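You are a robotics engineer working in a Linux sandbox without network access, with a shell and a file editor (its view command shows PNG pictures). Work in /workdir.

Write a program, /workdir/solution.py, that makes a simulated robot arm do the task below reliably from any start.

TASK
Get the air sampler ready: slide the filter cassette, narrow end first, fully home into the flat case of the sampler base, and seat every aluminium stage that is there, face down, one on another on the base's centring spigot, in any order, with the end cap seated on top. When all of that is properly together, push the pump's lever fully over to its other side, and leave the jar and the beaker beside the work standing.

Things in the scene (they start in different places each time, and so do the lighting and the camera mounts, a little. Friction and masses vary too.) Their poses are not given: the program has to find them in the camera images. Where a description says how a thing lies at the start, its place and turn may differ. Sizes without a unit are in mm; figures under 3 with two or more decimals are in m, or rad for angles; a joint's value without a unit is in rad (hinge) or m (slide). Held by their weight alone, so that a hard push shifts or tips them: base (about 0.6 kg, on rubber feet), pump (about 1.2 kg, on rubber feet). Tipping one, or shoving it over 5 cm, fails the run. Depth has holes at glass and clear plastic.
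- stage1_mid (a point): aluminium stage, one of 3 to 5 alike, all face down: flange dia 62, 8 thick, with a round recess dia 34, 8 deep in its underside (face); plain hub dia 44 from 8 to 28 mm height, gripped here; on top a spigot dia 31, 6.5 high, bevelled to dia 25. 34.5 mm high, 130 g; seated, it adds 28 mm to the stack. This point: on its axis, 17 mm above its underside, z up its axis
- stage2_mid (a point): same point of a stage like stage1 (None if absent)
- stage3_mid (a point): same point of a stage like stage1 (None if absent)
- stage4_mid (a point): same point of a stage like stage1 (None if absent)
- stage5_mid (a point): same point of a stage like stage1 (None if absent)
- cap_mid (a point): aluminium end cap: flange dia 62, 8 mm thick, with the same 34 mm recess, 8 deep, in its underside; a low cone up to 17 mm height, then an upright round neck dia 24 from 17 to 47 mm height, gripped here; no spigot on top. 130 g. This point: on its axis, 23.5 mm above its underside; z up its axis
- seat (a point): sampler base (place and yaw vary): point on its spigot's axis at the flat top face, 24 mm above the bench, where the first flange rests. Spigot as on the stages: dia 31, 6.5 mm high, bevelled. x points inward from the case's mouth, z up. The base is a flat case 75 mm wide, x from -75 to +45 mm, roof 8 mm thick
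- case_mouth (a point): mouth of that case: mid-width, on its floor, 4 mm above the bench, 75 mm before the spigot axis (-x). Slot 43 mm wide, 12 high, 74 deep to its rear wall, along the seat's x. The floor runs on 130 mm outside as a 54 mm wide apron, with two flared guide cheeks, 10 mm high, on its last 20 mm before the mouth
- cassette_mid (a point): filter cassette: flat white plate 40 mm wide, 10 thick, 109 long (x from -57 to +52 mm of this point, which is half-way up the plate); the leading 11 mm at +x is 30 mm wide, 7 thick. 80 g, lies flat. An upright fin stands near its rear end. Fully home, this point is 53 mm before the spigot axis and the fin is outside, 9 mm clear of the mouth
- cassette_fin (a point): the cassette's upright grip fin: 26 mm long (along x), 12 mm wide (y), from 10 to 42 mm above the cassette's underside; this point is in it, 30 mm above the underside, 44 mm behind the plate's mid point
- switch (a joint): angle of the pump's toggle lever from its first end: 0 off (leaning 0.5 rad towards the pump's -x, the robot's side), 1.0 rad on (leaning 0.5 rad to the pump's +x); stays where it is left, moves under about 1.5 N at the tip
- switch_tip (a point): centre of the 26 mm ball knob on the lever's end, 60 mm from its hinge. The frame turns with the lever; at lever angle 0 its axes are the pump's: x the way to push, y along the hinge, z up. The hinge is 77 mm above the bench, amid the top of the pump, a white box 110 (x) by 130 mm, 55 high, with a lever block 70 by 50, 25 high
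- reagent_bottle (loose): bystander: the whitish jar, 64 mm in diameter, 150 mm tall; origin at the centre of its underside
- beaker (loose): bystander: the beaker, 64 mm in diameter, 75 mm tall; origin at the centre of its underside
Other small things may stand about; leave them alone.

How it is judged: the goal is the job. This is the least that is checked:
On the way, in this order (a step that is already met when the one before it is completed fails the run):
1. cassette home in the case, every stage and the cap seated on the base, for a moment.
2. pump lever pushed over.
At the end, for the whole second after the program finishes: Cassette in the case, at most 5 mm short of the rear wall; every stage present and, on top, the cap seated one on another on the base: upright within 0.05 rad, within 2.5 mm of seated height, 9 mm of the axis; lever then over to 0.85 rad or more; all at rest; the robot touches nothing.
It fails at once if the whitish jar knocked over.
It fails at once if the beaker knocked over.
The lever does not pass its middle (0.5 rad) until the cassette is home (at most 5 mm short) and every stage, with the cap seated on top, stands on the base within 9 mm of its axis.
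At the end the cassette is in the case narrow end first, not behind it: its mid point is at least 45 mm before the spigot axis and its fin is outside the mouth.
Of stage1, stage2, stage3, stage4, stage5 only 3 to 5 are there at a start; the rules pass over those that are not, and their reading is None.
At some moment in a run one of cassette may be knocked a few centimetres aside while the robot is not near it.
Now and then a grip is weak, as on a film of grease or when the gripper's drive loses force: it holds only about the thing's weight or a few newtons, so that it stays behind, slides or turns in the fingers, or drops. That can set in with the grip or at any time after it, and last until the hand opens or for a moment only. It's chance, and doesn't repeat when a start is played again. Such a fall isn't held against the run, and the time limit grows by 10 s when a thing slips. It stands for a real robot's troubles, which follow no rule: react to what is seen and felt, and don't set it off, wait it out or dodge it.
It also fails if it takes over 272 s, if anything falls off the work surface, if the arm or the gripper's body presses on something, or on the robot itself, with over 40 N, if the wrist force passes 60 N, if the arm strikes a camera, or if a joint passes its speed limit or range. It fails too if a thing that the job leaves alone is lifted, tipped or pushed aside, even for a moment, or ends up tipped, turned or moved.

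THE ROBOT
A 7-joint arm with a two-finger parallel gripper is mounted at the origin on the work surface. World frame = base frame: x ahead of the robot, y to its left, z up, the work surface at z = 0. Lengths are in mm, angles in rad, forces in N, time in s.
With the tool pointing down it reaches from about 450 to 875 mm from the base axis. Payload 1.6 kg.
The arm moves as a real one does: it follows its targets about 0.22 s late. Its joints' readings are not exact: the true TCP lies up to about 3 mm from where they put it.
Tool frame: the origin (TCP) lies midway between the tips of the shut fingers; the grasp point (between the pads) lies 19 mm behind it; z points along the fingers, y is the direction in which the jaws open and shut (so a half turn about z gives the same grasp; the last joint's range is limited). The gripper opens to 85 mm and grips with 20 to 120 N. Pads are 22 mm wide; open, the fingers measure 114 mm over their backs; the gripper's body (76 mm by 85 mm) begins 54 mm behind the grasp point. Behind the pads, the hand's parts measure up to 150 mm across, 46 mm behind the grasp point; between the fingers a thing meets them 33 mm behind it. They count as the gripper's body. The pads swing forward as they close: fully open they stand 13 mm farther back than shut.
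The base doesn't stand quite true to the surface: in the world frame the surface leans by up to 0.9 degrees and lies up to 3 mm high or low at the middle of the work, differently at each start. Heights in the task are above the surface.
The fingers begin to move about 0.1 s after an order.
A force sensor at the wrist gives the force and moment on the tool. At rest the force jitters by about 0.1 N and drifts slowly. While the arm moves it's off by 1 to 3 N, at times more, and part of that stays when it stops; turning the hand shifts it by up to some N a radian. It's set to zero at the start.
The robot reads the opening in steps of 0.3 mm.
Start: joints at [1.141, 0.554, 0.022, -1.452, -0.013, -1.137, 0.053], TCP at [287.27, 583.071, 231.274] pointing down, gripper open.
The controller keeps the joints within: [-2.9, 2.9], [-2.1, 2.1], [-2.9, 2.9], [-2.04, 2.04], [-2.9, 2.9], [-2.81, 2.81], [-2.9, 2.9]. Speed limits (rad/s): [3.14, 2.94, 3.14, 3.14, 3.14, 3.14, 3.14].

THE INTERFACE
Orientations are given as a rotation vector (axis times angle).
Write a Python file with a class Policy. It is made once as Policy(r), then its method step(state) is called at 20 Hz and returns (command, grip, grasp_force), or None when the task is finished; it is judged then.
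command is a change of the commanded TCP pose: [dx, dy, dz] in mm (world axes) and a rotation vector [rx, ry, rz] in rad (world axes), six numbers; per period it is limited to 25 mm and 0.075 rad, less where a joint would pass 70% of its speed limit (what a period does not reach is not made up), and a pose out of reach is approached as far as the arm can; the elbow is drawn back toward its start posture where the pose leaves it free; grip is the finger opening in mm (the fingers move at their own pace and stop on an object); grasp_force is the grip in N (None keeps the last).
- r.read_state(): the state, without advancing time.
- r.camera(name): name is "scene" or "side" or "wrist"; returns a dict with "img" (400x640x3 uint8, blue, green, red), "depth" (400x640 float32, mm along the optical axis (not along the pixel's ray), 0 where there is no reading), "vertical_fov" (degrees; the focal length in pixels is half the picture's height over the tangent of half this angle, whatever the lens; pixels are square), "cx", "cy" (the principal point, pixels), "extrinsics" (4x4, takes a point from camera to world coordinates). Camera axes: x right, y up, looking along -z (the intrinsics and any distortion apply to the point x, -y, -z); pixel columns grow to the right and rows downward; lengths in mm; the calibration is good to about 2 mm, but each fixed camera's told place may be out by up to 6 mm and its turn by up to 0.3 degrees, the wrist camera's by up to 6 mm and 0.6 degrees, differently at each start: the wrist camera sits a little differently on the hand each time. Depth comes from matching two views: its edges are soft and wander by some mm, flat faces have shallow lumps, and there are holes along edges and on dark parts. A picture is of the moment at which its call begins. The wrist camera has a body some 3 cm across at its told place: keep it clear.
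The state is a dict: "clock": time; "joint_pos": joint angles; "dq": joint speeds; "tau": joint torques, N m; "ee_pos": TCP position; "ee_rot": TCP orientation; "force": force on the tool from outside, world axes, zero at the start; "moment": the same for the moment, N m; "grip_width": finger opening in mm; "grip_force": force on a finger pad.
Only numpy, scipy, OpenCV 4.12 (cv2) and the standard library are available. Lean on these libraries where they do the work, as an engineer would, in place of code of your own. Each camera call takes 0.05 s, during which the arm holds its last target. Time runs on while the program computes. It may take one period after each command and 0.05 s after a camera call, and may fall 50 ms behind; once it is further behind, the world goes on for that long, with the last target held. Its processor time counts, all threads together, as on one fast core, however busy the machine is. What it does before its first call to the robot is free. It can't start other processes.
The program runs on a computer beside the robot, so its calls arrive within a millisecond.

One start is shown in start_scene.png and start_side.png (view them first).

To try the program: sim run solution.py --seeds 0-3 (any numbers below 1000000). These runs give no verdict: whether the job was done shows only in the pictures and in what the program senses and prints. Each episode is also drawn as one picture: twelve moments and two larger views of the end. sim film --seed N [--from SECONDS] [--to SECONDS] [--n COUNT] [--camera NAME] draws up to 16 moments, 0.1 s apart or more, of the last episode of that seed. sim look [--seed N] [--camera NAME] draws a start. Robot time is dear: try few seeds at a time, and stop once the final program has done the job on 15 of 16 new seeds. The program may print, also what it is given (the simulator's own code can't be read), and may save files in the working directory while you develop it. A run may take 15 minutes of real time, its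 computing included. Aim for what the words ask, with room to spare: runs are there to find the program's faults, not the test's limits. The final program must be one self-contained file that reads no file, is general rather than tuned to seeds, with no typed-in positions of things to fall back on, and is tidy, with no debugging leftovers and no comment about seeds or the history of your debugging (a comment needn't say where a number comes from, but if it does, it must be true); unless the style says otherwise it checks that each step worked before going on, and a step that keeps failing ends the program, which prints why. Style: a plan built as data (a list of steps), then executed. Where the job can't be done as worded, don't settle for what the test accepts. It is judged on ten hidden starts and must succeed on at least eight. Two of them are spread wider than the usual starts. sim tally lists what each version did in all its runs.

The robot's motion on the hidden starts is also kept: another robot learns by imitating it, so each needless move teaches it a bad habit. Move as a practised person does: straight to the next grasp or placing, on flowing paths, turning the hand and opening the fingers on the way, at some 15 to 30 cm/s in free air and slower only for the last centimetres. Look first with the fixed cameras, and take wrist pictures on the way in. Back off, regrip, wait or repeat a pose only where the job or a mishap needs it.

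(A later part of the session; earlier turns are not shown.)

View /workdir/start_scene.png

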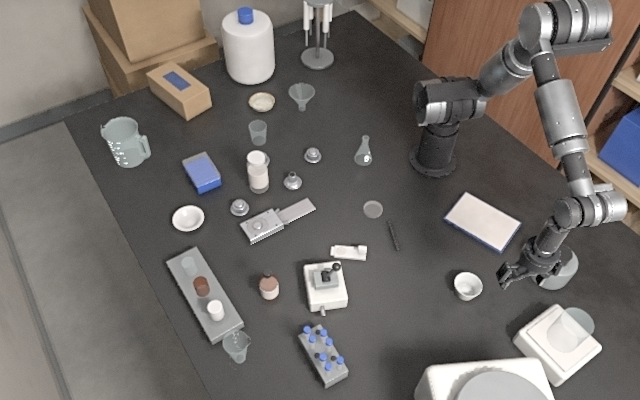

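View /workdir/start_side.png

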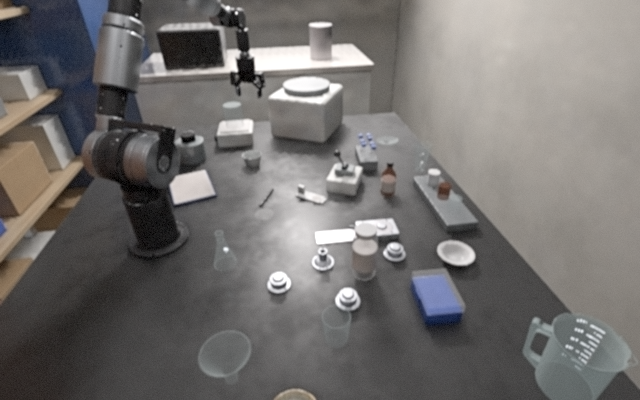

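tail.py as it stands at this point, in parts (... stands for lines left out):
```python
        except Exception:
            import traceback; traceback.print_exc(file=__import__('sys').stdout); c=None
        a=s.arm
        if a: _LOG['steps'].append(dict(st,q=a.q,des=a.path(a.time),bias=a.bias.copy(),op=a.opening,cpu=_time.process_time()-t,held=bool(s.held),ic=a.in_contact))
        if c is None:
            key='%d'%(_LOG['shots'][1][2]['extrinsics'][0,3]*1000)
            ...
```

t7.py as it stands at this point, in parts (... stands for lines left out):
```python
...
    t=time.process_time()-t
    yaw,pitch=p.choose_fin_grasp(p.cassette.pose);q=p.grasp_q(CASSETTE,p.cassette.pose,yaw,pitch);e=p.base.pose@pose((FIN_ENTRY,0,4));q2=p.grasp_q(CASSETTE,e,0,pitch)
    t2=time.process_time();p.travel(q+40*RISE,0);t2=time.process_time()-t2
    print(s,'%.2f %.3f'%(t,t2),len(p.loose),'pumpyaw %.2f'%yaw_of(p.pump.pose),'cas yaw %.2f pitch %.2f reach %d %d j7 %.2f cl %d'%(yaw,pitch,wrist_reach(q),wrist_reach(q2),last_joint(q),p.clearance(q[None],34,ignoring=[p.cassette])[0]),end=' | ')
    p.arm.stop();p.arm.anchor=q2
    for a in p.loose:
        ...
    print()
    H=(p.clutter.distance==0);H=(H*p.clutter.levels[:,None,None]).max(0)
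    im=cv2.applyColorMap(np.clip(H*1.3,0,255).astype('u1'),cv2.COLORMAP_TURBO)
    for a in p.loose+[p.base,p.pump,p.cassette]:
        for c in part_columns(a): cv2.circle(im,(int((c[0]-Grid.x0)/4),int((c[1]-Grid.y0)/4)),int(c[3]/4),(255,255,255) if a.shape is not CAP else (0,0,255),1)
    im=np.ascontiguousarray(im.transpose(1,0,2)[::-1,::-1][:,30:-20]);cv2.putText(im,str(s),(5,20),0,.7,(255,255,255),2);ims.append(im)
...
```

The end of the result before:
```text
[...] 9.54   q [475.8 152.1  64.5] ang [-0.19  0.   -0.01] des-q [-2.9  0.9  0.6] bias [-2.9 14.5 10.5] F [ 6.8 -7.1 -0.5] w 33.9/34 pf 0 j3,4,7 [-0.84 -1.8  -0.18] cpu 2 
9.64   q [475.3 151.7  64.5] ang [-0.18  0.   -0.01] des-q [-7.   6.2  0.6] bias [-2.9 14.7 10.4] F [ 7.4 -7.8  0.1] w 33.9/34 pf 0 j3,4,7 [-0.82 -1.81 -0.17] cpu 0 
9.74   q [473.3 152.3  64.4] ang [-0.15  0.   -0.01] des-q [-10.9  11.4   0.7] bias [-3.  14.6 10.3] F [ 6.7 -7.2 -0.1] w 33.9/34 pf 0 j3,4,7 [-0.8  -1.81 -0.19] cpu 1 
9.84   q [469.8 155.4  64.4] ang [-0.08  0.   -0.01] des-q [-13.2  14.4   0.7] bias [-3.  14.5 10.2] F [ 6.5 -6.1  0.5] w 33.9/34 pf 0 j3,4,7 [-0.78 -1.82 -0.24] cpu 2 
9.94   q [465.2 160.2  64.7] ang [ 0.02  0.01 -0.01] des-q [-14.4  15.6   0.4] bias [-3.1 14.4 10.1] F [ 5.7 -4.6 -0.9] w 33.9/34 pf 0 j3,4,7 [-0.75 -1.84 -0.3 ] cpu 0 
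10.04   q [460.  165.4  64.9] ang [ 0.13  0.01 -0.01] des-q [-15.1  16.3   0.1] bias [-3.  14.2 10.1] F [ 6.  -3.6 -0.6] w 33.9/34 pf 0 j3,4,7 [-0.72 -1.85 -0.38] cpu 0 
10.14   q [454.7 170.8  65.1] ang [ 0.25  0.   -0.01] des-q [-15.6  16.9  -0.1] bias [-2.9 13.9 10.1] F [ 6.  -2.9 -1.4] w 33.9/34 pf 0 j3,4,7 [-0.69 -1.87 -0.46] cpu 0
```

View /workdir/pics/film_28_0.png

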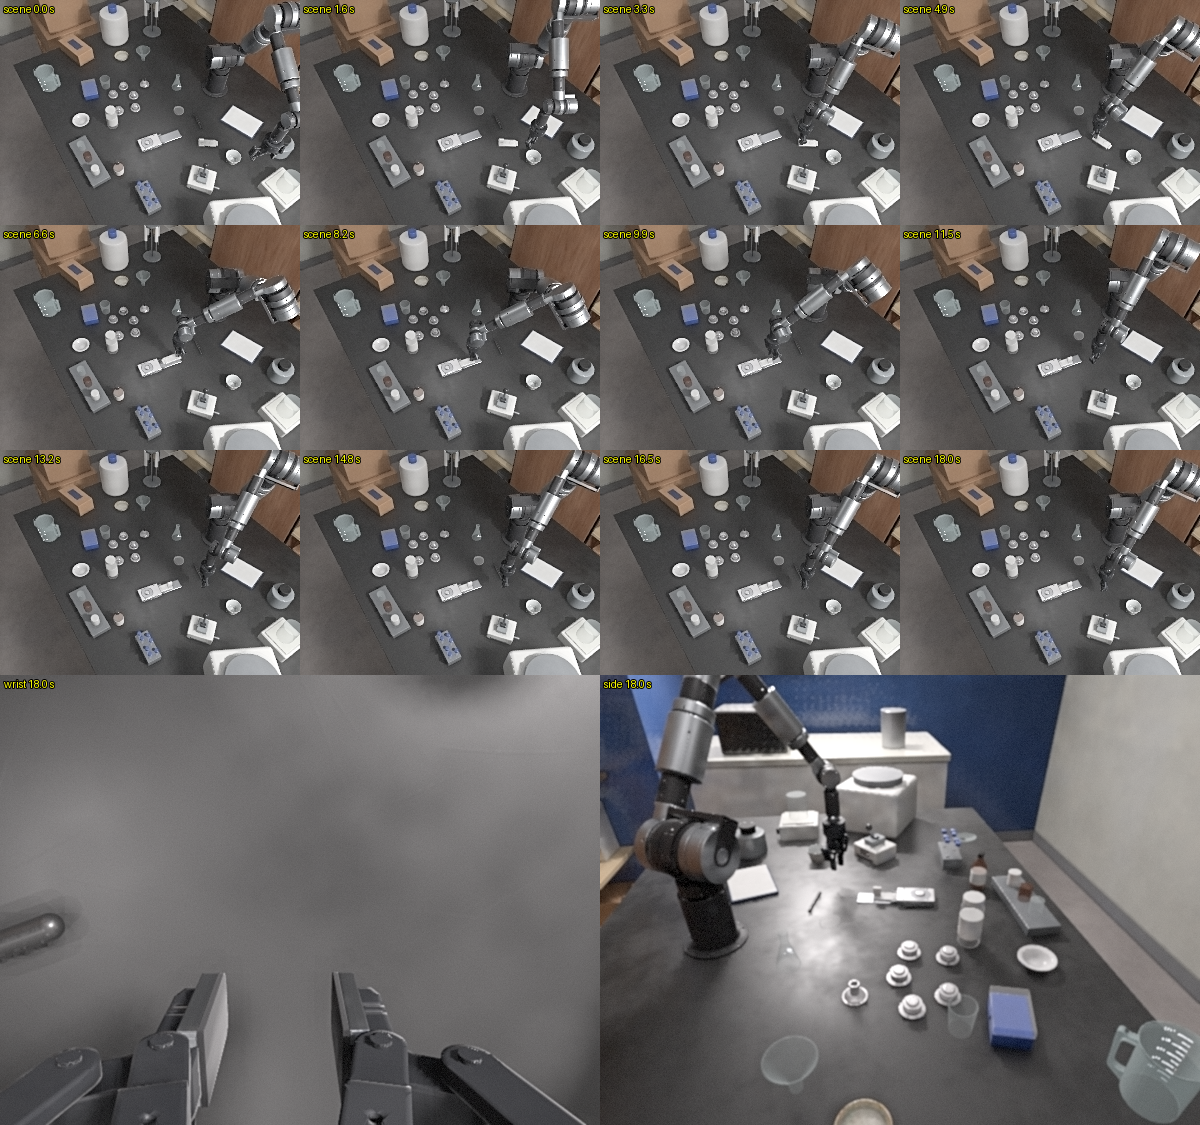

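```bash
cd /workdir; python3 - <<'E'
s=open('solution.py').read()
def rep(a,b,n=1):
    global s
    assert s.count(a)>=1,a
    s=s.replace(a,b)
rep('import itertools\n','import copy\nimport itertools\n')
rep('''CASSETTE_TAIL = Shape("cassette", cassette_solids, (-13, -20), (14, 20, 42), level=36, face=6)
''','')
rep('''level=78, face=14, cell=2.0)
''','''level=78, face=14, cell=2.0)
JAR = Shape("jar", jar_solids, (-32, -32), (32, 32, 150), level=148, face=12, is_round=True, cell=2.0)
''')
rep('''class Shape:''','''def jar_solids(p):
    return cylinder(p, 31, 125), cylinder(p, 28, 150)


class Shape:''')
rep('Grip(44, 59, 9.5, 60), CAP: Grip(24, 42, 20.5, 60), CASSETTE: Grip(12, 34, 16, 80)','Grip(44, 59, 9.5, 50), CAP: Grip(24, 42, 20.5, 50), CASSETTE: Grip(12, 34, 16, 60)')
rep('''    def bench(self):''','''    def without(self, frame, *boxes):
        """The same view less the points in some boxes (low, high) of a frame."""
        view = copy.copy(self)
        view.hidden = self.hidden + [(frame, low, high) for low, high in boxes]
        return view

    def behind(self, frame, low, high):
        """The same view less all pixels that a box of a frame covers, and their blurred rim."""
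        view = copy.copy(self)
        view.depth = self.depth.copy()
        outline = cv2.convexHull(self.project(apply(frame, corners(low, high))).astype("i4"))
        cv2.fillConvexPoly(view.depth, outline, 0)
        cv2.polylines(view.depth, [outline], True, 0, 7)
        return view

    def bench(self):''')
rep("apply(T, list(itertools.product(*zip(low, high))))","apply(T, corners(low, high))")
rep('''def hand_rotation''','''def corners(low, high):
    return np.array(list(itertools.product(*zip(low, high))), float)


def hand_rotation''')
rep('''    corners = []
''','''    found = []
''')
rep("corners.append(np","found.append(np")
rep("(corners[0] + corners[1]) / 2, (corners[1] - corners[0]) / width","(found[0] + found[1]) / 2, (found[1] - found[0]) / width")
rep('''        ours = np.any([p.shape.contains(apply(inv(p.pose), cells), 14) for p in work], axis=0)
        standing = np.ones(ours.shape, bool)''','''        ours = np.max([p.shape.contains(apply(inv(p.pose), cells), 14) * (p.shape.high[2] + 25) for p in work], axis=0)
        standing = np.ones(ours.shape, bool)''')
rep("(standing & ~(ours & (z < 62)))","(standing & (z > ours))")
rep("[(0, 0, 50, 24), (0, 0, 70, 48), (71, -10, 122, 24)]","[(0, 0, 50, 24), (0, 10, 70, 39), (0, -10, 70, 39), (71, -10, 122, 24)]")
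rep("PUMP: [(-29, 0, 143, 18), (29, 0, 143, 18)],","PUMP: [(-29, 0, 143, 18), (29, 0, 143, 18)], JAR: [(0, 0, 155, 34)],")
rep('''        self.in_contact = False
        self.time,''','''        self.astray = 0.0     # how far the arm is from where the commands so far should have it
        self.tare = None      # the force just before touching, while the hand is in contact
        self.yielding = np.zeros((3, 3))
        self.time,''')
rep('''    def command(self):''','''    def touch(self, yielding):
        """From now on contact is expected; the hand gives way to forces along the directions `yielding`."""
        self.tare, self.yielding = np.median(self.forces, axis=0), np.transpose(yielding) @ yielding

    def free(self):
        self.tare = None

    def command(self):''')
rep('''        self.force = self.levelling[:3, :3] @ state["force"]
''','''        self.force = self.levelling[:3, :3] @ state["force"]
        self.forces.append(self.force)
''')
rep('''        self.q = np.zeros(6)
''','''        self.q, self.forces = np.zeros(6), deque(maxlen=7)
''')
rep('''        if not self.in_contact:
            due = self.sent - sum(step * np.exp(-max(self.clock - t - self.DELAY, 0) / self.LAG) for t, step in self.recent)
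            self.bias += 0.14 * (self.q - due - self.bias)
''','''        if self.tare is None:
            due = self.sent - sum(step * np.exp(-max(self.clock - t - self.DELAY, 0) / self.LAG) for t, step in self.recent)
            self.astray = np.linalg.norm((self.q - due - self.bias)[:3])
            self.bias += 0.2 * (self.q - due - self.bias)
        else:
            push = self.yielding @ (self.force - self.tare)
            self.bias[:3] -= 0.012 * (push - np.clip(push, -1.5, 1.5))
''')
rep('''        self.stack = []
''','''        self.stack = []
        self.leave_z = 0.0     # the height the hand has to reach before it may move sideways
''')
rep('''    leave_z = 0.0

''','')
rep("(BASE, PUMP, CASSETTE, STAGE, CAP))","(BASE, PUMP, JAR, CASSETTE, STAGE, CAP))")
rep("f[1].shape not in (BASE, PUMP)","f[1].shape not in (BASE, PUMP, JAR)")
rep('''        self.loose = [p for p in parts if p.shape.is_round]
''','''        self.loose = [p for p in parts if p.shape in (STAGE, CAP)]
        self.jars = [p for p in parts if p.shape is JAR]
''')
rep("+ self.loose + self.stack\n        things","+ self.jars + self.loose + self.stack\n        things")
i=s.index('    def look(self):');j=s.index('    def in_slot(')
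s=s[:i]+'''    def look(self):
        """A wrist picture, with the fingers left out; also the tool pose at that moment."""
        shot = self.robot.camera("wrist")
        tool = self.arm.levelling @ shot["extrinsics"] @ inv(self.told_mount)
        inner = self.arm.width / 2 - 1
        return View(shot, tool @ self.mount, 0.6).without(
            tool, ((-13, inner, -60), (13, inner + 18, 2)), ((-13, -inner - 18, -60), (13, -inner, 2)),
            ((-30, -80, -200), (30, 80, -36))), tool

    def in_sight(self, point, within):
        """Whether the wrist camera has a near view of the point, past the fingers."""
        u, v = View(self.wrist_shot, self.arm.tool @ self.mount, 0.6).project(point)
        return 70 < u < 570 and 50 < v < 245 and np.linalg.norm(point - self.arm.tool[:3, 3]) < within

    def fit_part(self, view, shape, T, slack, aloft=False):
        """Fits a stage, the cap or the cassette, which may be partly in the case."""
        aloft = aloft or T[2, 3] > self.base.pose[2, 3] + 12
        if shape is CASSETTE and (self.on_apron(T) or self.in_slot(T)):
            view = view.without(self.base.pose, ((-77, -45, -9), (50, 45, 40)),
                                ((-99, 22, -9), (-75, 45, 20)), ((-99, -45, -9), (-75, -22, 20)))
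            return view.fit(shape, T, slack, free_tilt=not self.in_slot(T), aloft=True)
        return view.fit(shape, T, slack, free_tilt=aloft or shape is CASSETTE, aloft=aloft)

    def nearest_free(self, part, poses):
        """Of the poses where something like the part was seen, the nearest that is not another part."""
        others = [p for p in self.loose + self.stack + [self.base] if p is not part]
        poses = [T for T in poses if all(apart(T, p.pose) > 45 for p in others)]
        return min(poses, key=lambda T: apart(T, part.pose), default=None)

    def locate(self, part, view, slack):
        """Updates the pose of a part that is about to be gripped. False if the picture does not show it."""
        fit = self.fit_part(view, part.shape, part.pose, slack)
        if fit.quality < GOOD_FIT or fit.area < (300 if self.in_slot(part.pose) else 1200):
            T = self.nearest_free(part, [f.pose for f in view.find(part.shape) if f.quality > GOOD_FIT])
            if T is None:
                return False
            fit = self.fit_part(view, part.shape, T, 4)
        if fit.quality > GOOD_FIT:
            part.pose = fit.pose
        return fit.quality > GOOD_FIT

    def locate_base(self, view, cassette):
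        """Refines the base's pose by what the picture shows of it. Fuller and later pictures count more."""
        view = view.behind(cassette, CASSETTE.low, (22 if self.in_slot(cassette) else 96, 20, 10))
        view = view.behind(cassette, (-13, -6, 10), (13, 6, 42))
        fit = view.fit(BASE, self.base.pose, 4 if self.base_evidence else 14, free_tilt=True, count=5000)
        if fit.quality > 0.7 and fit.area > 1200:
            self.base_evidence = self.base_evidence / 3 + fit.area ** 2
            self.base.pose = blend(self.base.pose, fit.pose, fit.area ** 2 / self.base_evidence)

    def check_grip(self, view, tool):
        """Measures how the held part sits in the fingers."""
        shape = self.held.shape
        for slack in (4, 20):
            fit = self.fit_part(view, shape, tool @ self.in_hand, slack, aloft=True)
            if fit.quality > GOOD_FIT and fit.area > 400:
                self.in_hand = inv(tool) @ fit.pose
                moved = inv(self.as_gripped) @ self.in_hand
                if tilt_of(moved) < 0.12 and np.linalg.norm(moved[:3, 3]) < 9:
                    return
        raise Mishap(f"the {shape.name} has slipped in the fingers")

    def on_apron(self, cassette):
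        T = inv(self.base.pose) @ cassette
        return -200 < T[0, 3] < FIN_HOME + 8 and abs(T[1, 3]) < 20 and T[2, 3] < 12 and abs(yaw_of(T)) < 0.4

'''+s[j:]
rep('''        T = inv(self.base.pose) @ cassette
        return -168 < T[0, 3] < FIN_HOME + 8 and abs(T[1, 3]) < 10 and T[2, 3] < 10 and abs(yaw_of(T)) < 0.2
''','''        return self.on_apron(cassette) and (inv(self.base.pose) @ cassette)[0, 3] > -170
''')
rep('''    def seat_pose(self):''','''    def is_seated(self, T):
        off = inv(self.seat_pose()) @ T
        return tilt_of(off) < 0.04 and abs(off[2, 3]) < 2 and np.hypot(*off[:2, 3]) < 4.5

    def seat_pose(self):''')
rep("(self.on_apron(T) or self.in_slot(T))","self.on_apron(T)")
i=s.index('    # ---- small actions')
s=s[:i]+'''    # ---- small actions

    def tick(self):
        """One period, watching the grip and the wrist force."""
        yield
        arm = self.arm
        if self.held and arm.width < self.held_width - 2.5:
            raise Mishap(f"the {self.held.shape.name} has slipped out of the grip")
        if np.linalg.norm(arm.force - np.median(arm.forces, axis=0)) > 15 and arm.tare is None and arm.q[2] > arm.goal[2] - 1:
            if (arm.force - np.median(arm.forces, axis=0))[2] > -5:
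                arm.stop(here=True)
                raise Mishap("the hand has run into something")

    def until_left(self, seconds):
        while self.arm.time_left > seconds:
            yield from self.tick()

    def until_in_sight(self, point, within):
        """Goes on until the camera has the point in view, and says whether there is then time to make use of it."""
        while self.arm.time_left > 0.3 and not self.in_sight(point, within):
            yield from self.tick()
        return self.arm.time_left > 0.3

    def on_course(self):
        """Lets the arm make up for ground that it has lost near the edge of its reach."""
        for _ in range(40):
            if self.arm.astray < 2.5:
                return
            yield from self.tick()
        raise Mishap("the arm does not reach that far")

    def settle(self):
        """Waits until the arm has caught up with its strokes."""
        yield from self.until_left(0)
        for _ in range(20):
            if np.linalg.norm((self.arm.q - self.arm.goal)[:3]) > 2:
                yield from self.tick()

    def feel_along(self, direction, limit, within=0.5):
        """Follows the strokes to their end. Stops early, and says so, if pushed back harder than `limit`."""
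        arm = self.arm
        tare, patience = np.median(arm.forces, axis=0) if arm.tare is None else arm.tare, 12
        while patience and (arm.time_left or (arm.goal - arm.q)[:3] @ direction > within):
            yield from self.tick()
            if (tare - arm.force) @ direction > limit:
                arm.stop(here=True)
                return True
            patience -= not arm.time_left
        return False

    def approach(self, part, choose):
        """Brings the open hand over the part, aiming by wrist pictures on the way. Returns the grasp.

        `choose` gives the hand's yaw and pitch; it is asked again if the part turns out to have moved.
        """
        arm = self.arm
        arm.opening = GRIPS[part.shape].opening
        hover = (part.shape.high[2] - GRIPS[part.shape].height + 15) * RISE

        def off_by():
            goal = self.grasp_q(part.shape, part.pose, yaw, pitch)
            change = goal + hover - arm.goal
            return goal, np.linalg.norm(change[:2]) + 50 * abs(change[3])

        for _ in range(4):
            yaw, pitch = choose()
            self.travel(self.grasp_q(part.shape, part.pose, yaw, pitch) + hover)
            seen = False
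            if (yield from self.until_in_sight(apply(part.pose, (part.shape.low + part.shape.high) / 2), 220)):
                seen = self.locate(part, self.look()[0], 14)
                goal, error = off_by()
                if error > 25:
                    continue
                arm.move(goal + hover, max(arm.time_left - 0.1, 0.3))
            yield from self.until_left(0.2 if seen else 0.1)
            if not self.locate(part, self.look()[0], 5 if seen else 14):
                yield from self.settle()
                if not self.locate(part, self.look()[0], 14):
                    raise Mishap(f"the {part.shape.name} is not where it was")
            goal, error = off_by()
            if error < 25:
                arm.move(goal + hover, max(duration(error, 100), 0.25))
                if error > 9:
                    yield from self.until_left(0.15)
                yield from self.on_course()
                return goal
        raise Mishap(f"the {part.shape.name} does not stay in one place")

    def pick(self, part, choose):
        arm, grip = self.arm, GRIPS[part.shape]
        goal = yield from self.approach(part, choose)
        arm.move(goal, duration(arm.goal[2] - goal[2], 100))
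        self.leave_z = goal[2] + part.shape.high[2]
        if (yield from self.feel_along(-UP, 8, within=4)):
            raise Mishap(f"the fingers have landed on something at the {part.shape.name}")
        arm.opening, arm.grip_force = 0, grip.force
        for _ in range(24):
            width = arm.width
            yield
            if width < grip.opening - 4 and abs(arm.width - width) < 0.7:
                break
        if abs(arm.width - grip.width) > 3:
            raise Mishap(f"the fingers have not closed properly on the {part.shape.name}")
        if part.shape.is_round:
            part.pose = with_yaw(part.pose, goal[3])
        self.held, self.held_width, self.picked_at, self.leave_z = part, arm.width, goal, goal[2] + 13
        self.in_hand = self.as_gripped = inv(arm.tool) @ part.pose

    def carry(self, goal):
        """Sets off with the part just gripped, and checks that it comes along."""
        self.travel(goal)
        while self.arm.q[2] < self.picked_at[2] + 14 and self.arm.time_left > 0.3:
            yield from self.tick()
        self.check_grip(*self.look())

    def carrying_q(self, T, yaw):
        """The hand pose that brings the held part to T."""
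        return hand_q(T @ inv(self.in_hand), yaw)

    def release(self):
        """Opens the hand and starts to lift it off the part. Returns a picture of the part as it was left."""
        arm, part = self.arm, self.held
        grip = GRIPS[part.shape]
        part.pose, self.held = arm.tool @ self.in_hand, None
        arm.opening = grip.opening
        for _ in range(20):
            yield
            if arm.width > grip.width + 5:
                break
        arm.free()
        self.leave_z = max(part.pose[2, 3] + part.shape.high[2] + 12, arm.goal[2] + 10)
        arm.move(arm.goal + (self.leave_z - arm.goal[2]) * RISE, duration(self.leave_z - arm.goal[2], CLIMB))
        yield
        yield
        return self.look()[0]

    # ---- the steps

    def load_cassette(self, part):
        arm, hover = self.arm, 30

        def at(x, lift=0.8):
            return self.carrying_q(self.base.pose @ pose((x, 0, FLOOR_HEIGHT + lift)), yaw_of(self.base.pose))

        def measure():
            view, tool = self.look()
            self.check_grip(view, tool)
            self.locate_base(view, tool @ self.in_hand)

        yield from self.pick(part, lambda: self.choose_fin_grasp(part.pose))
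        if not self.in_slot(part.pose):
            yield from self.carry(at(FIN_ENTRY, hover))
            if (yield from self.until_in_sight(apply(self.base.pose, (-135, 0, FLOOR_HEIGHT)), 190)):
                measure()
                arm.move(at(FIN_ENTRY, hover), arm.time_left)
            yield from self.until_left(0.2)
            measure()
            if not self.base_evidence:
                raise Mishap("the apron is not to be seen")
            arm.move(at(FIN_ENTRY, hover), 0.3)
            yield from self.on_course()
            arm.move(at(FIN_ENTRY), 0.7)
            if (yield from self.feel_along(-UP, 8, within=3)) and arm.q[2] > at(FIN_ENTRY, 4)[2]:
                raise Mishap("the cassette has landed on something")
        inward = self.base.pose[:3, 0]
        arm.touch(self.base.pose[:3, 1:3].T)
        way = (at(FIN_HOME) - arm.goal)[:3] @ inward
        arm.move(at(FIN_HOME + 0.3), duration(way, 65))
        while arm.time_left > 0.6 and (arm.tare - arm.force) @ inward < 6:
            yield from self.tick()
        if arm.time_left < 0.6:
            measure()
            arm.move(arm.goal + np.r_[inward * ((at(FIN_HOME + 0.3) - arm.goal)[:3] @ inward), 0, 0, 0], 0.6)
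        yield from self.feel_along(inward, 6)
        view = yield from self.release()
        self.locate_base(view, part.pose)
        fit = self.fit_part(view, CASSETTE, part.pose, 6)
        part.pose = fit.pose
        if fit.quality < 0.7 or not self.is_home(part.pose):
            raise Mishap("the cassette is not home")
        self.adopt_wrist_layout()

    def is_home(self, cassette):
        return self.in_slot(cassette) and (inv(self.base.pose) @ cassette)[0, 3] > FIN_HOME - 2.5

    def adopt_wrist_layout(self):
        """Shifts what only the fixed cameras have seen by their error at the base."""
        self.clutter.offset = (self.base.pose - self.base_as_surveyed)[:3, 3] * (1, 1, 0)
        for part in self.loose + self.jars + [self.pump]:
            part.pose = pose(self.clutter.offset) @ part.pose

    def seat(self, part):
        if not self.is_seated(part.pose):
            yield from self.put_on_stack(part)
        self.loose.remove(part)
        self.stack.append(part)

    def put_on_stack(self, part):
        arm, hover = self.arm, 20 * RISE
        grasp = []

        def choose():
            grasp[:] = self.choose_round_grasp(part)
            return grasp[0], grasp[2]

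        def seated():
            return self.carrying_q(with_yaw(self.seat_pose(), grasp[1]), grasp[1])

        yield from self.pick(part, choose)
        yield from self.carry(seated() + hover)
        arm.move(seated() + hover, max(arm.time_left, 0.3))
        yield from self.until_left(0.3)
        self.check_grip(*self.look())
        arm.move(seated() + hover, 0.3)
        yield from self.until_left(0.15)
        yield from self.on_course()
        arm.move(seated() + 4 * RISE, 0.55)
        arm.move(seated(), 0.6, delay=0.35)
        yield from self.until_left(0.2)
        arm.touch(np.eye(3)[:2])
        yield from self.feel_along(-UP, 5)
        view = yield from self.release()
        fit = self.fit_part(view, part.shape, part.pose, 5)
        part.pose = fit.pose
        if fit.quality < GOOD_FIT or not self.is_seated(part.pose):
            raise Mishap(f"the {part.shape.name} is not seated")

    def push_lever(self, pump):
        arm, hover = self.arm, 35 * RISE

        def behind_knob(lean, gap):
            tip = (knob_centre(lean)[0] - KNOB_RADIUS - 11 - gap, 0, 121)
            return hand_q(pump.pose @ pose(tip) @ FINGERS_DOWN, yaw_of(pump.pose))

        def measure(slack):
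            view = self.look()[0]
            fit = view.fit(PUMP, pump.pose, slack, free_tilt=True, count=4000)
            if fit.quality < 0.6 or fit.area < 3000:
                return None
            pump.pose = fit.pose
            return view.lever_angle(pump.pose)

        clear_z = self.leave_z - 6
        self.travel(behind_knob(-LEVER_LEAN, 14) + hover)
        while arm.q[2] < clear_z and arm.time_left:
            yield from self.tick()
        arm.opening = 0
        if (yield from self.until_in_sight(apply(pump.pose, (0, 0, 55)), 220)):
            measure(14)
            arm.move(behind_knob(-LEVER_LEAN, 14) + hover, arm.time_left)
        yield from self.until_left(0.2)
        if measure(10) is None:
            yield from self.settle()
            if measure(14) is None:
                raise Mishap("the knob is not to be seen")
        arm.move(behind_knob(-LEVER_LEAN, 10), 0.6)
        yield from self.until_left(0.25)
        arm.move(behind_knob(LEVER_LEAN, -0.5), 1.3)
        yield from self.until_left(0.6)
        arm.touch(np.zeros((1, 3)))
        yield from self.feel_along(pump.pose[:3, 0], 5)
        arm.free()
        arm.move(behind_knob(LEVER_LEAN, 12), 0.4)
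        arm.move(arm.goal + hover, 0.55, delay=0.1)
        yield from self.until_left(0)
        angle = measure(5)
        if angle is None or angle < 0.92:
            raise Mishap("the lever is not fully over")

    # ---- after a mishap

    def set_down(self):
        """Lowers a part that is still in the fingers on to the bench: here if there is room, else where it lay."""
        arm = self.arm
        self.held_width = 0
        below = np.r_[arm.goal[:2], self.picked_at[2], arm.goal[3:]]
        over_base = BASE.contains(apply(inv(self.base.pose), (*below[:2], 5)), 45)
        if over_base or self.clearance(below[None], arm.width, self.load_columns())[0] < 10:
            below = self.picked_at
            if np.linalg.norm((below - arm.goal)[:2]) > 5:
                self.leave_z = arm.goal[2] + 20
                self.travel(below + 35 * RISE)
        arm.move(below + min(arm.goal[2] - below[2], 35) * RISE, duration(arm.goal[2] - below[2] - 35, CLIMB))
        yield from self.until_left(0.2)
        arm.move(below, duration(arm.goal[2] - below[2], 35))
        yield from self.feel_along(-UP, 5)

    def recover(self, part):
        """Puts down or lets go of what is in the hand, draws back, and finds the part again."""
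        arm = self.arm
        arm.stop()
        arm.free()
        for _ in range(6):
            yield
        if self.held:
            on_apron = part is self.cassette and self.on_apron(arm.tool @ self.in_hand)
            in_air = arm.width > 6 and not on_apron
            if in_air:
                yield from self.set_down()
            yield from self.release()
            if not on_apron and self.picked_at[2] < 35 or not in_air and not on_apron:
                part.pose = pose((*part.pose[:2, 3], self.base.pose[2, 3]), yaw_of(part.pose))
        if part is self.pump:
            self.leave_z = 160
            return
        arm.opening = GRIPS[part.shape].opening
        arm.move(arm.goal + max(max(self.leave_z, 90) - arm.goal[2], 0) * RISE, 0.6)
        yield from self.settle()
        view = self.look()[0]
        if part.shape.is_round and apart(part.pose, self.base.pose) < 70 and self.inspect_stack(part, view):
            return
        if not self.locate(part, view, 14):
            views = self.fixed_views(arm.levelling)
            for view in views:
                view.level()
            T = self.nearest_free(part, [p.pose for p, _ in recognise(views, (part.shape,))])
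            if T is None:
                raise Mishap(f"the {part.shape.name} is not to be found lying the right way up")
            part.pose = pose(self.clutter.offset) @ T

    def inspect_stack(self, part, view):
        """Whether the part lies on top of the stack; if it does not, the top is measured anew."""
        fit = self.fit_part(view, part.shape, self.seat_pose() @ pose((0, 0, 3)), 14)
        if fit.quality > GOOD_FIT and fit.area > 1000 and fit.pose[2, 3] > self.seat_pose()[2, 3] - 5:
            part.pose = fit.pose
            return True
        if not self.stack:
            self.locate_base(view, self.cassette.pose)
        elif (fit := self.fit_part(view, STAGE, self.stack[-1].pose, 10)).quality > GOOD_FIT:
            self.stack[-1].pose = fit.pose
        return False
'''
rep('''RISE = np.array([0, 0, 1.0, 0, 0, 0])''','''UP, RISE = np.array([0, 0, 1.0]), np.array([0, 0, 1.0, 0, 0, 0])''')
rep('''    def travel(self, goal, leave_z):
        """Sets off on the quickest clear way to the goal, going sideways only above `leave_z`."""
        arm, load = self.arm, self.load_columns()
''','''    def travel(self, goal):
        """Sets off on the quickest clear way to the goal."""
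        arm, load = self.arm, self.load_columns()
        leave_z, self.leave_z = self.leave_z, 0.0
''')
rep('''                cost += np.clip(45 - self.clutter.gap(q[:, :3] * (1, 1, 0) + (0, 0, 80)).min(), 0, 30) / 30
''','''                gaps = [self.clutter.gap(q[:, :3] * (1, 1, 0) + 80 * UP)]
                gaps += [np.linalg.norm(q[:, :2] - jar.pose[:2, 3], axis=1) - 32 for jar in self.jars]
                cost += np.clip(45 - np.min(gaps), 0, 30) / 30
''')
open('solution.py','w').write(s)
t=open('tail.py').read().replace('a.in_contact','a.tare is not None');open('tail.py','w').write(t)
t=open('t7.py').read().replace('RISE,0)','RISE)').replace("len(p.loose),","len(p.loose),len(p.jars),").replace("p.loose+[p.base","p.jars+p.loose+[p.base");open('t7.py','w').write(t)
E
OMP_NUM_THREADS=1 python3 t7.py | sed 's/pumpyaw.*|//'; bash go.sh 0; python3 show.py 0
```

```text
0 1.19 0.020 6 1  s -0.2 -0.2 0.00 c25/145; s -1.6 -1.6 0.00 c14/124; s -0.2 -0.2 0.00 c25/145; s -0.2 -0.2 0.00 c31/145; s -0.1 -0.1 0.00 c23/148; c -0.2 -0.2 0.00 c71/153; 
1 1.10 0.020 6 1  s -1.2 -1.2 0.00 c19/74; s 0.2 0.2 0.00 c66/42; s 0.2 0.2 0.00 c54/42; s 0.2 0.2 0.00 c54/42; s 0.2 0.2 0.00 c21/42; c -1.2 -1.2 0.00 c18/86; 
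2 1.17 0.020 6 1  s -0.2 -0.2 0.00 c74/32; s -0.2 -0.2 0.00 c39/32; s -0.3 -0.3 0.00 c22/38; c -0.8 -0.8 0.00 c22/45; s -0.2 -0.2 0.00 c39/32; s -0.3 -0.3 0.00 c22/38; 
3 1.19 0.020 6 1  s 0.1 0.1 0.00 c34/27; s 1.7 1.7 0.00 c19/60; s 0.1 0.1 0.00 c23/27; s -0.5 -0.5 0.00 c22/37; s -0.5 -0.5 0.00 c22/37; c 0.1 0.1 0.00 c17/47; 
4 1.13 0.023 4 1  s -0.5 -0.5 0.00 c41/20; s -0.5 -0.5 0.00 c121/20; c -0.5 -0.5 0.00 c37/20; s -0.2 -0.5 0.00 c18/20; 
5 1.05 0.022 5 1  s -0.1 -0.1 0.00 c54/29; c -0.5 -0.5 0.00 c16/35; s -0.1 -0.1 0.00 c54/29; s -0.1 -0.1 0.00 c59/29; s -0.1 -0.1 0.00 c51/29; 
6 1.09 0.020 6 1  s -0.0 0.1 0.00 c21/23; s -0.0 0.1 0.00 c45/23; s -1.5 -1.5 0.00 c10/44; s -0.0 0.1 0.00 c39/23; s -0.0 0.1 0.00 c28/23; c -0.0 -0.0 0.00 c54/61; 
7 1.17 0.024 6 1  s -0.1 -0.1 0.00 c51/47; s -0.1 -0.1 0.00 c74/47; s -0.4 -0.4 0.00 c18/59; c -0.1 -0.1 0.00 c29/86; s -0.1 -0.1 0.00 c20/47; s 0.4 0.4 0.00 c13/47; 
8 1.05 0.023 5 1  s 0.1 0.1 0.00 c81/44; s 0.1 0.1 0.00 c51/44; s 0.1 0.1 0.00 c55/44; s -0.2 -0.2 0.00 c28/36; c 0.1 0.1 0.00 c60/44; 
9 1.27 0.023 5 1  s 0.1 0.1 0.00 c24/85; s -0.6 -0.6 0.00 c13/58; s 0.1 0.1 0.00 c60/85; s 0.1 0.1 0.00 c111/85; c 0.1 0.1 0.00 c33/85; 
10 1.01 0.022 4 1  s -0.1 -0.1 0.00 c53/57; s -0.4 -0.4 0.00 c21/53; c -0.1 -0.1 0.00 c51/59; s -0.1 -0.1 0.00 c53/57; 
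11 1.05 0.021 4 1  s 0.4 0.4 0.00 c21/31; s 0.4 0.4 0.00 c21/31; s -0.1 0.1 0.00 c21/22; c -0.2 -0.2 0.00 c56/39; 
12 1.03 0.023 4 1  s -0.1 0.3 0.00 c54/21; s 0.6 0.6 0.00 c22/30; s -0.1 0.3 0.00 c90/21; c -0.1 -0.1 0.00 c39/15; 
13 1.04 0.023 5 1  s -0.1 0.2 0.00 c48/21; s -0.1 0.2 0.00 c25/21; s -1.4 -1.4 0.00 c10/37; s 0.4 0.4 0.00 c26/30; c -0.1 -0.1 0.00 c50/43; 
14 1.03 0.016 6 1  s 0.0 0.0 0.00 c26/20; s 0.0 0.0 0.00 c38/20; s 0.0 0.0 0.00 c49/20; s 0.0 0.0 0.00 c38/20; c 0.2 0.0 0.00 c18/20; s 0.0 0.0 0.00 c25/20; 
15 1.10 0.021 4 1  s -0.2 -0.2 0.00 c136/50; s -0.2 -0.2 0.00 c49/50; c 0.5 0.5 0.00 c21/64; s -0.1 -0.1 0.00 c22/57; 
16 1.06 0.021 5 1  s -0.1 -0.1 0.00 c18/52; s -0.1 -0.1 0.00 c38/52; s -0.1 -0.1 0.00 c21/52; s -0.1 -0.1 0.00 c38/52; c -0.1 -0.1 0.00 c12/60; 
17 1.16 0.020 6 1  s -0.1 -0.1 0.00 c26/84; s -0.1 -0.1 0.00 c33/84; c -0.1 -0.1 0.00 c35/84; s -0.7 -0.7 0.00 c22/82; s -0.2 -0.2 0.00 c21/87; s -0.1 -0.1 0.00 c37/84; 
18 1.09 0.022 6 1  s -0.2 -0.2 0.00 c73/77; s -1.1 -1.1 0.00 c19/87; s -0.2 -0.2 0.00 c30/77; s -0.2 -0.2 0.00 c25/77; s -0.2 -0.2 0.00 c30/77; c -0.2 -0.2 0.00 c36/83; 
19 1.07 0.021 6 1  c -0.2 -0.2 0.00 c40/79; s 0.4 0.4 0.00 c20/74; s -0.2 -0.2 0.00 c31/79; s -0.2 -0.2 0.00 c31/79; s -0.2 -0.2 0.00 c31/79; s -0.2 -0.2 0.00 c44/79; 
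20 1.00 0.022 5 1  s -0.8 -0.8 0.00 c23/35; s -0.6 -0.6 0.00 c23/31; s -0.0 -0.0 0.00 c51/30; s -0.0 -0.0 0.00 c46/30; c -0.0 -0.0 0.00 c70/30; 
21 1.20 0.021 5 1  s -0.1 -0.1 0.00 c28/71; s -0.1 -0.1 0.00 c87/71; s 1.1 1.1 0.00 c19/74; c -0.1 -0.1 0.00 c96/71; s 0.3 0.3 0.00 c23/60; 
22 0.94 0.014 4 1  s 0.1 0.1 0.00 c22/77; s 1.0 1.0 0.00 c21/97; s -1.7 -1.7 0.00 c19/93; c 0.1 0.1 0.00 c57/78; 
23 1.02 0.022 4 1  s -0.0 -0.0 0.00 c28/28; s -0.2 -0.0 0.00 c41/28; s -0.2 -0.0 0.00 c78/28; c -0.2 -0.2 0.00 c66/49; 
seed 0: ran (16.07 s, 0.57 s of it while the program computed)
  peaks (forces smoothed over 0.04 s; joint_speed as a share of its limit): {'wrist_N': 14.81, 'joint_speed': 0.64}
  printed:
    9.4 s: slide the cassette home: done
    Traceback (most recent call last):
      File "/workdir/dev.py", line 1189, in step
        try: c=_P.step(s,st)
               ~~~~~~~^^^^^^
      File "/workdir/dev.py", line 570, in step
        next(self.run)
        ~~~~^^^^^^^^^^
      File "/workdir/dev.py", line 593, in execute
        yield from step.action(step.part)
      File "/workdir/dev.py", line 1029, in seat
        yield from self.put_on_stack(part)
      File "/workdir/dev.py", line 1058, in put_on_stack
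        fit = self.fit_part(view, part.shape, part.pose, 5)
      File "/workdir/dev.py", line 667, in fit_part
        return view.fit(shape, T, slack, free_tilt=aloft or shape is CASSETTE, aloft=aloft)
               ~~~~~~~~^^^^^^^^^^^^^^^^^^^^^^^^^^^^^^^^^^^^^^^^^^^^^^^^^^^^^^^^^^^^^^^^^^^^
      File "/workdir/dev.py", line 1174, in _f
        r=_fit(self,shape,T,slack,**k)
      File "/workdir/dev.py", line 299, in fit
        free = [0, 1, 2] + [3, 4] * free_tilt + [5] * (not shape.is_round)
                           ~~~~~~~^~~~~~~~~~~
    TypeError: can't multiply sequence by non-int of type 'numpy.bool'
seed 0 drawn, picture: /workdir/pics/film_29_0.png
1 run
2.07 fit cassette sl14  q0.94 a4963 at [349.1 280.1   2. ] yaw 2.512 tilt [-0.006  0.006] d [ 6.6 -5.1  2. ]
4.32 fit cassette sl4 A q0.97 a5216 at [349.3 280.1  16.9] yaw 2.522 tilt [ 0.002 -0.001] d [0.6 1.6 0.1]
5.72 fit cassette sl4 A q0.97 a5128 at [393.2 216.3  34.1] yaw 0.940 tilt [-0.005 -0.005] d [-0.4  0.2  0. ]
5.72 fit base sl14  q0.96 a12161 at [609.5 124.2   4.8] yaw -0.190 tilt [-0.005  0.012] d [ 4.6 -2.1  4.8]
6.42 fit cassette sl4 A q0.97 a5125 at [419.5 175.   36.1] yaw 0.077 tilt [-0.005  0.007] d [-0.1  0.3  0.1]
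6.42 fit base sl4  q0.96 a5416 at [609.  124.6   4.6] yaw -0.180 tilt [-0.006 -0.002] d [-0.5  0.4 -0.2]
8.27 fit cassette sl4 A q0.98 a3241 at [473.7 148.6   8. ] yaw -0.168 tilt [-0.002  0.008] d [0.1 0.1 0.2]
8.27 fit base sl4  q0.73 a5792 at [609.3 123.8   4.4] yaw -0.194 tilt [-0.005  0.008] d [ 0.  -0.6 -0.4]
9.42 fit base sl4  q0.96 a8624 at [610.1 123.7   4.3] yaw -0.192 tilt [-0.003  0.006] d [ 0.7 -0.4 -0.3]
9.42 fit cassette sl6 A q0.94 a1584 at [513.9 141.9   8.1] yaw -0.248 tilt [-0.005  0.006] d [-0.4 -0.1 -1.4]
10.62 fit stage sl14  q0.94 a4308 at [ 528.6 -136.9    4.7] yaw 0.000 tilt [0. 0.] d [-0.  -1.1  4.7]
10.87 fit stage sl5  q0.95 a3262 at [ 528.4 -136.5    4.5] yaw 0.000 tilt [0. 0.] d [-0.1  0.4 -0.1]
12.42 fit stage sl4 A q0.97 a2896 at [ 528.1 -135.3   22.1] yaw -0.187 tilt [0.001 0.002] d [ 0.4 -1.2  0.2]
13.27 fit stage sl4 A q0.98 a2845 at [584.6  41.2  49.2] yaw -0.183 tilt [-0.004  0.008] d [ 0.  -0.  -0.1]
```

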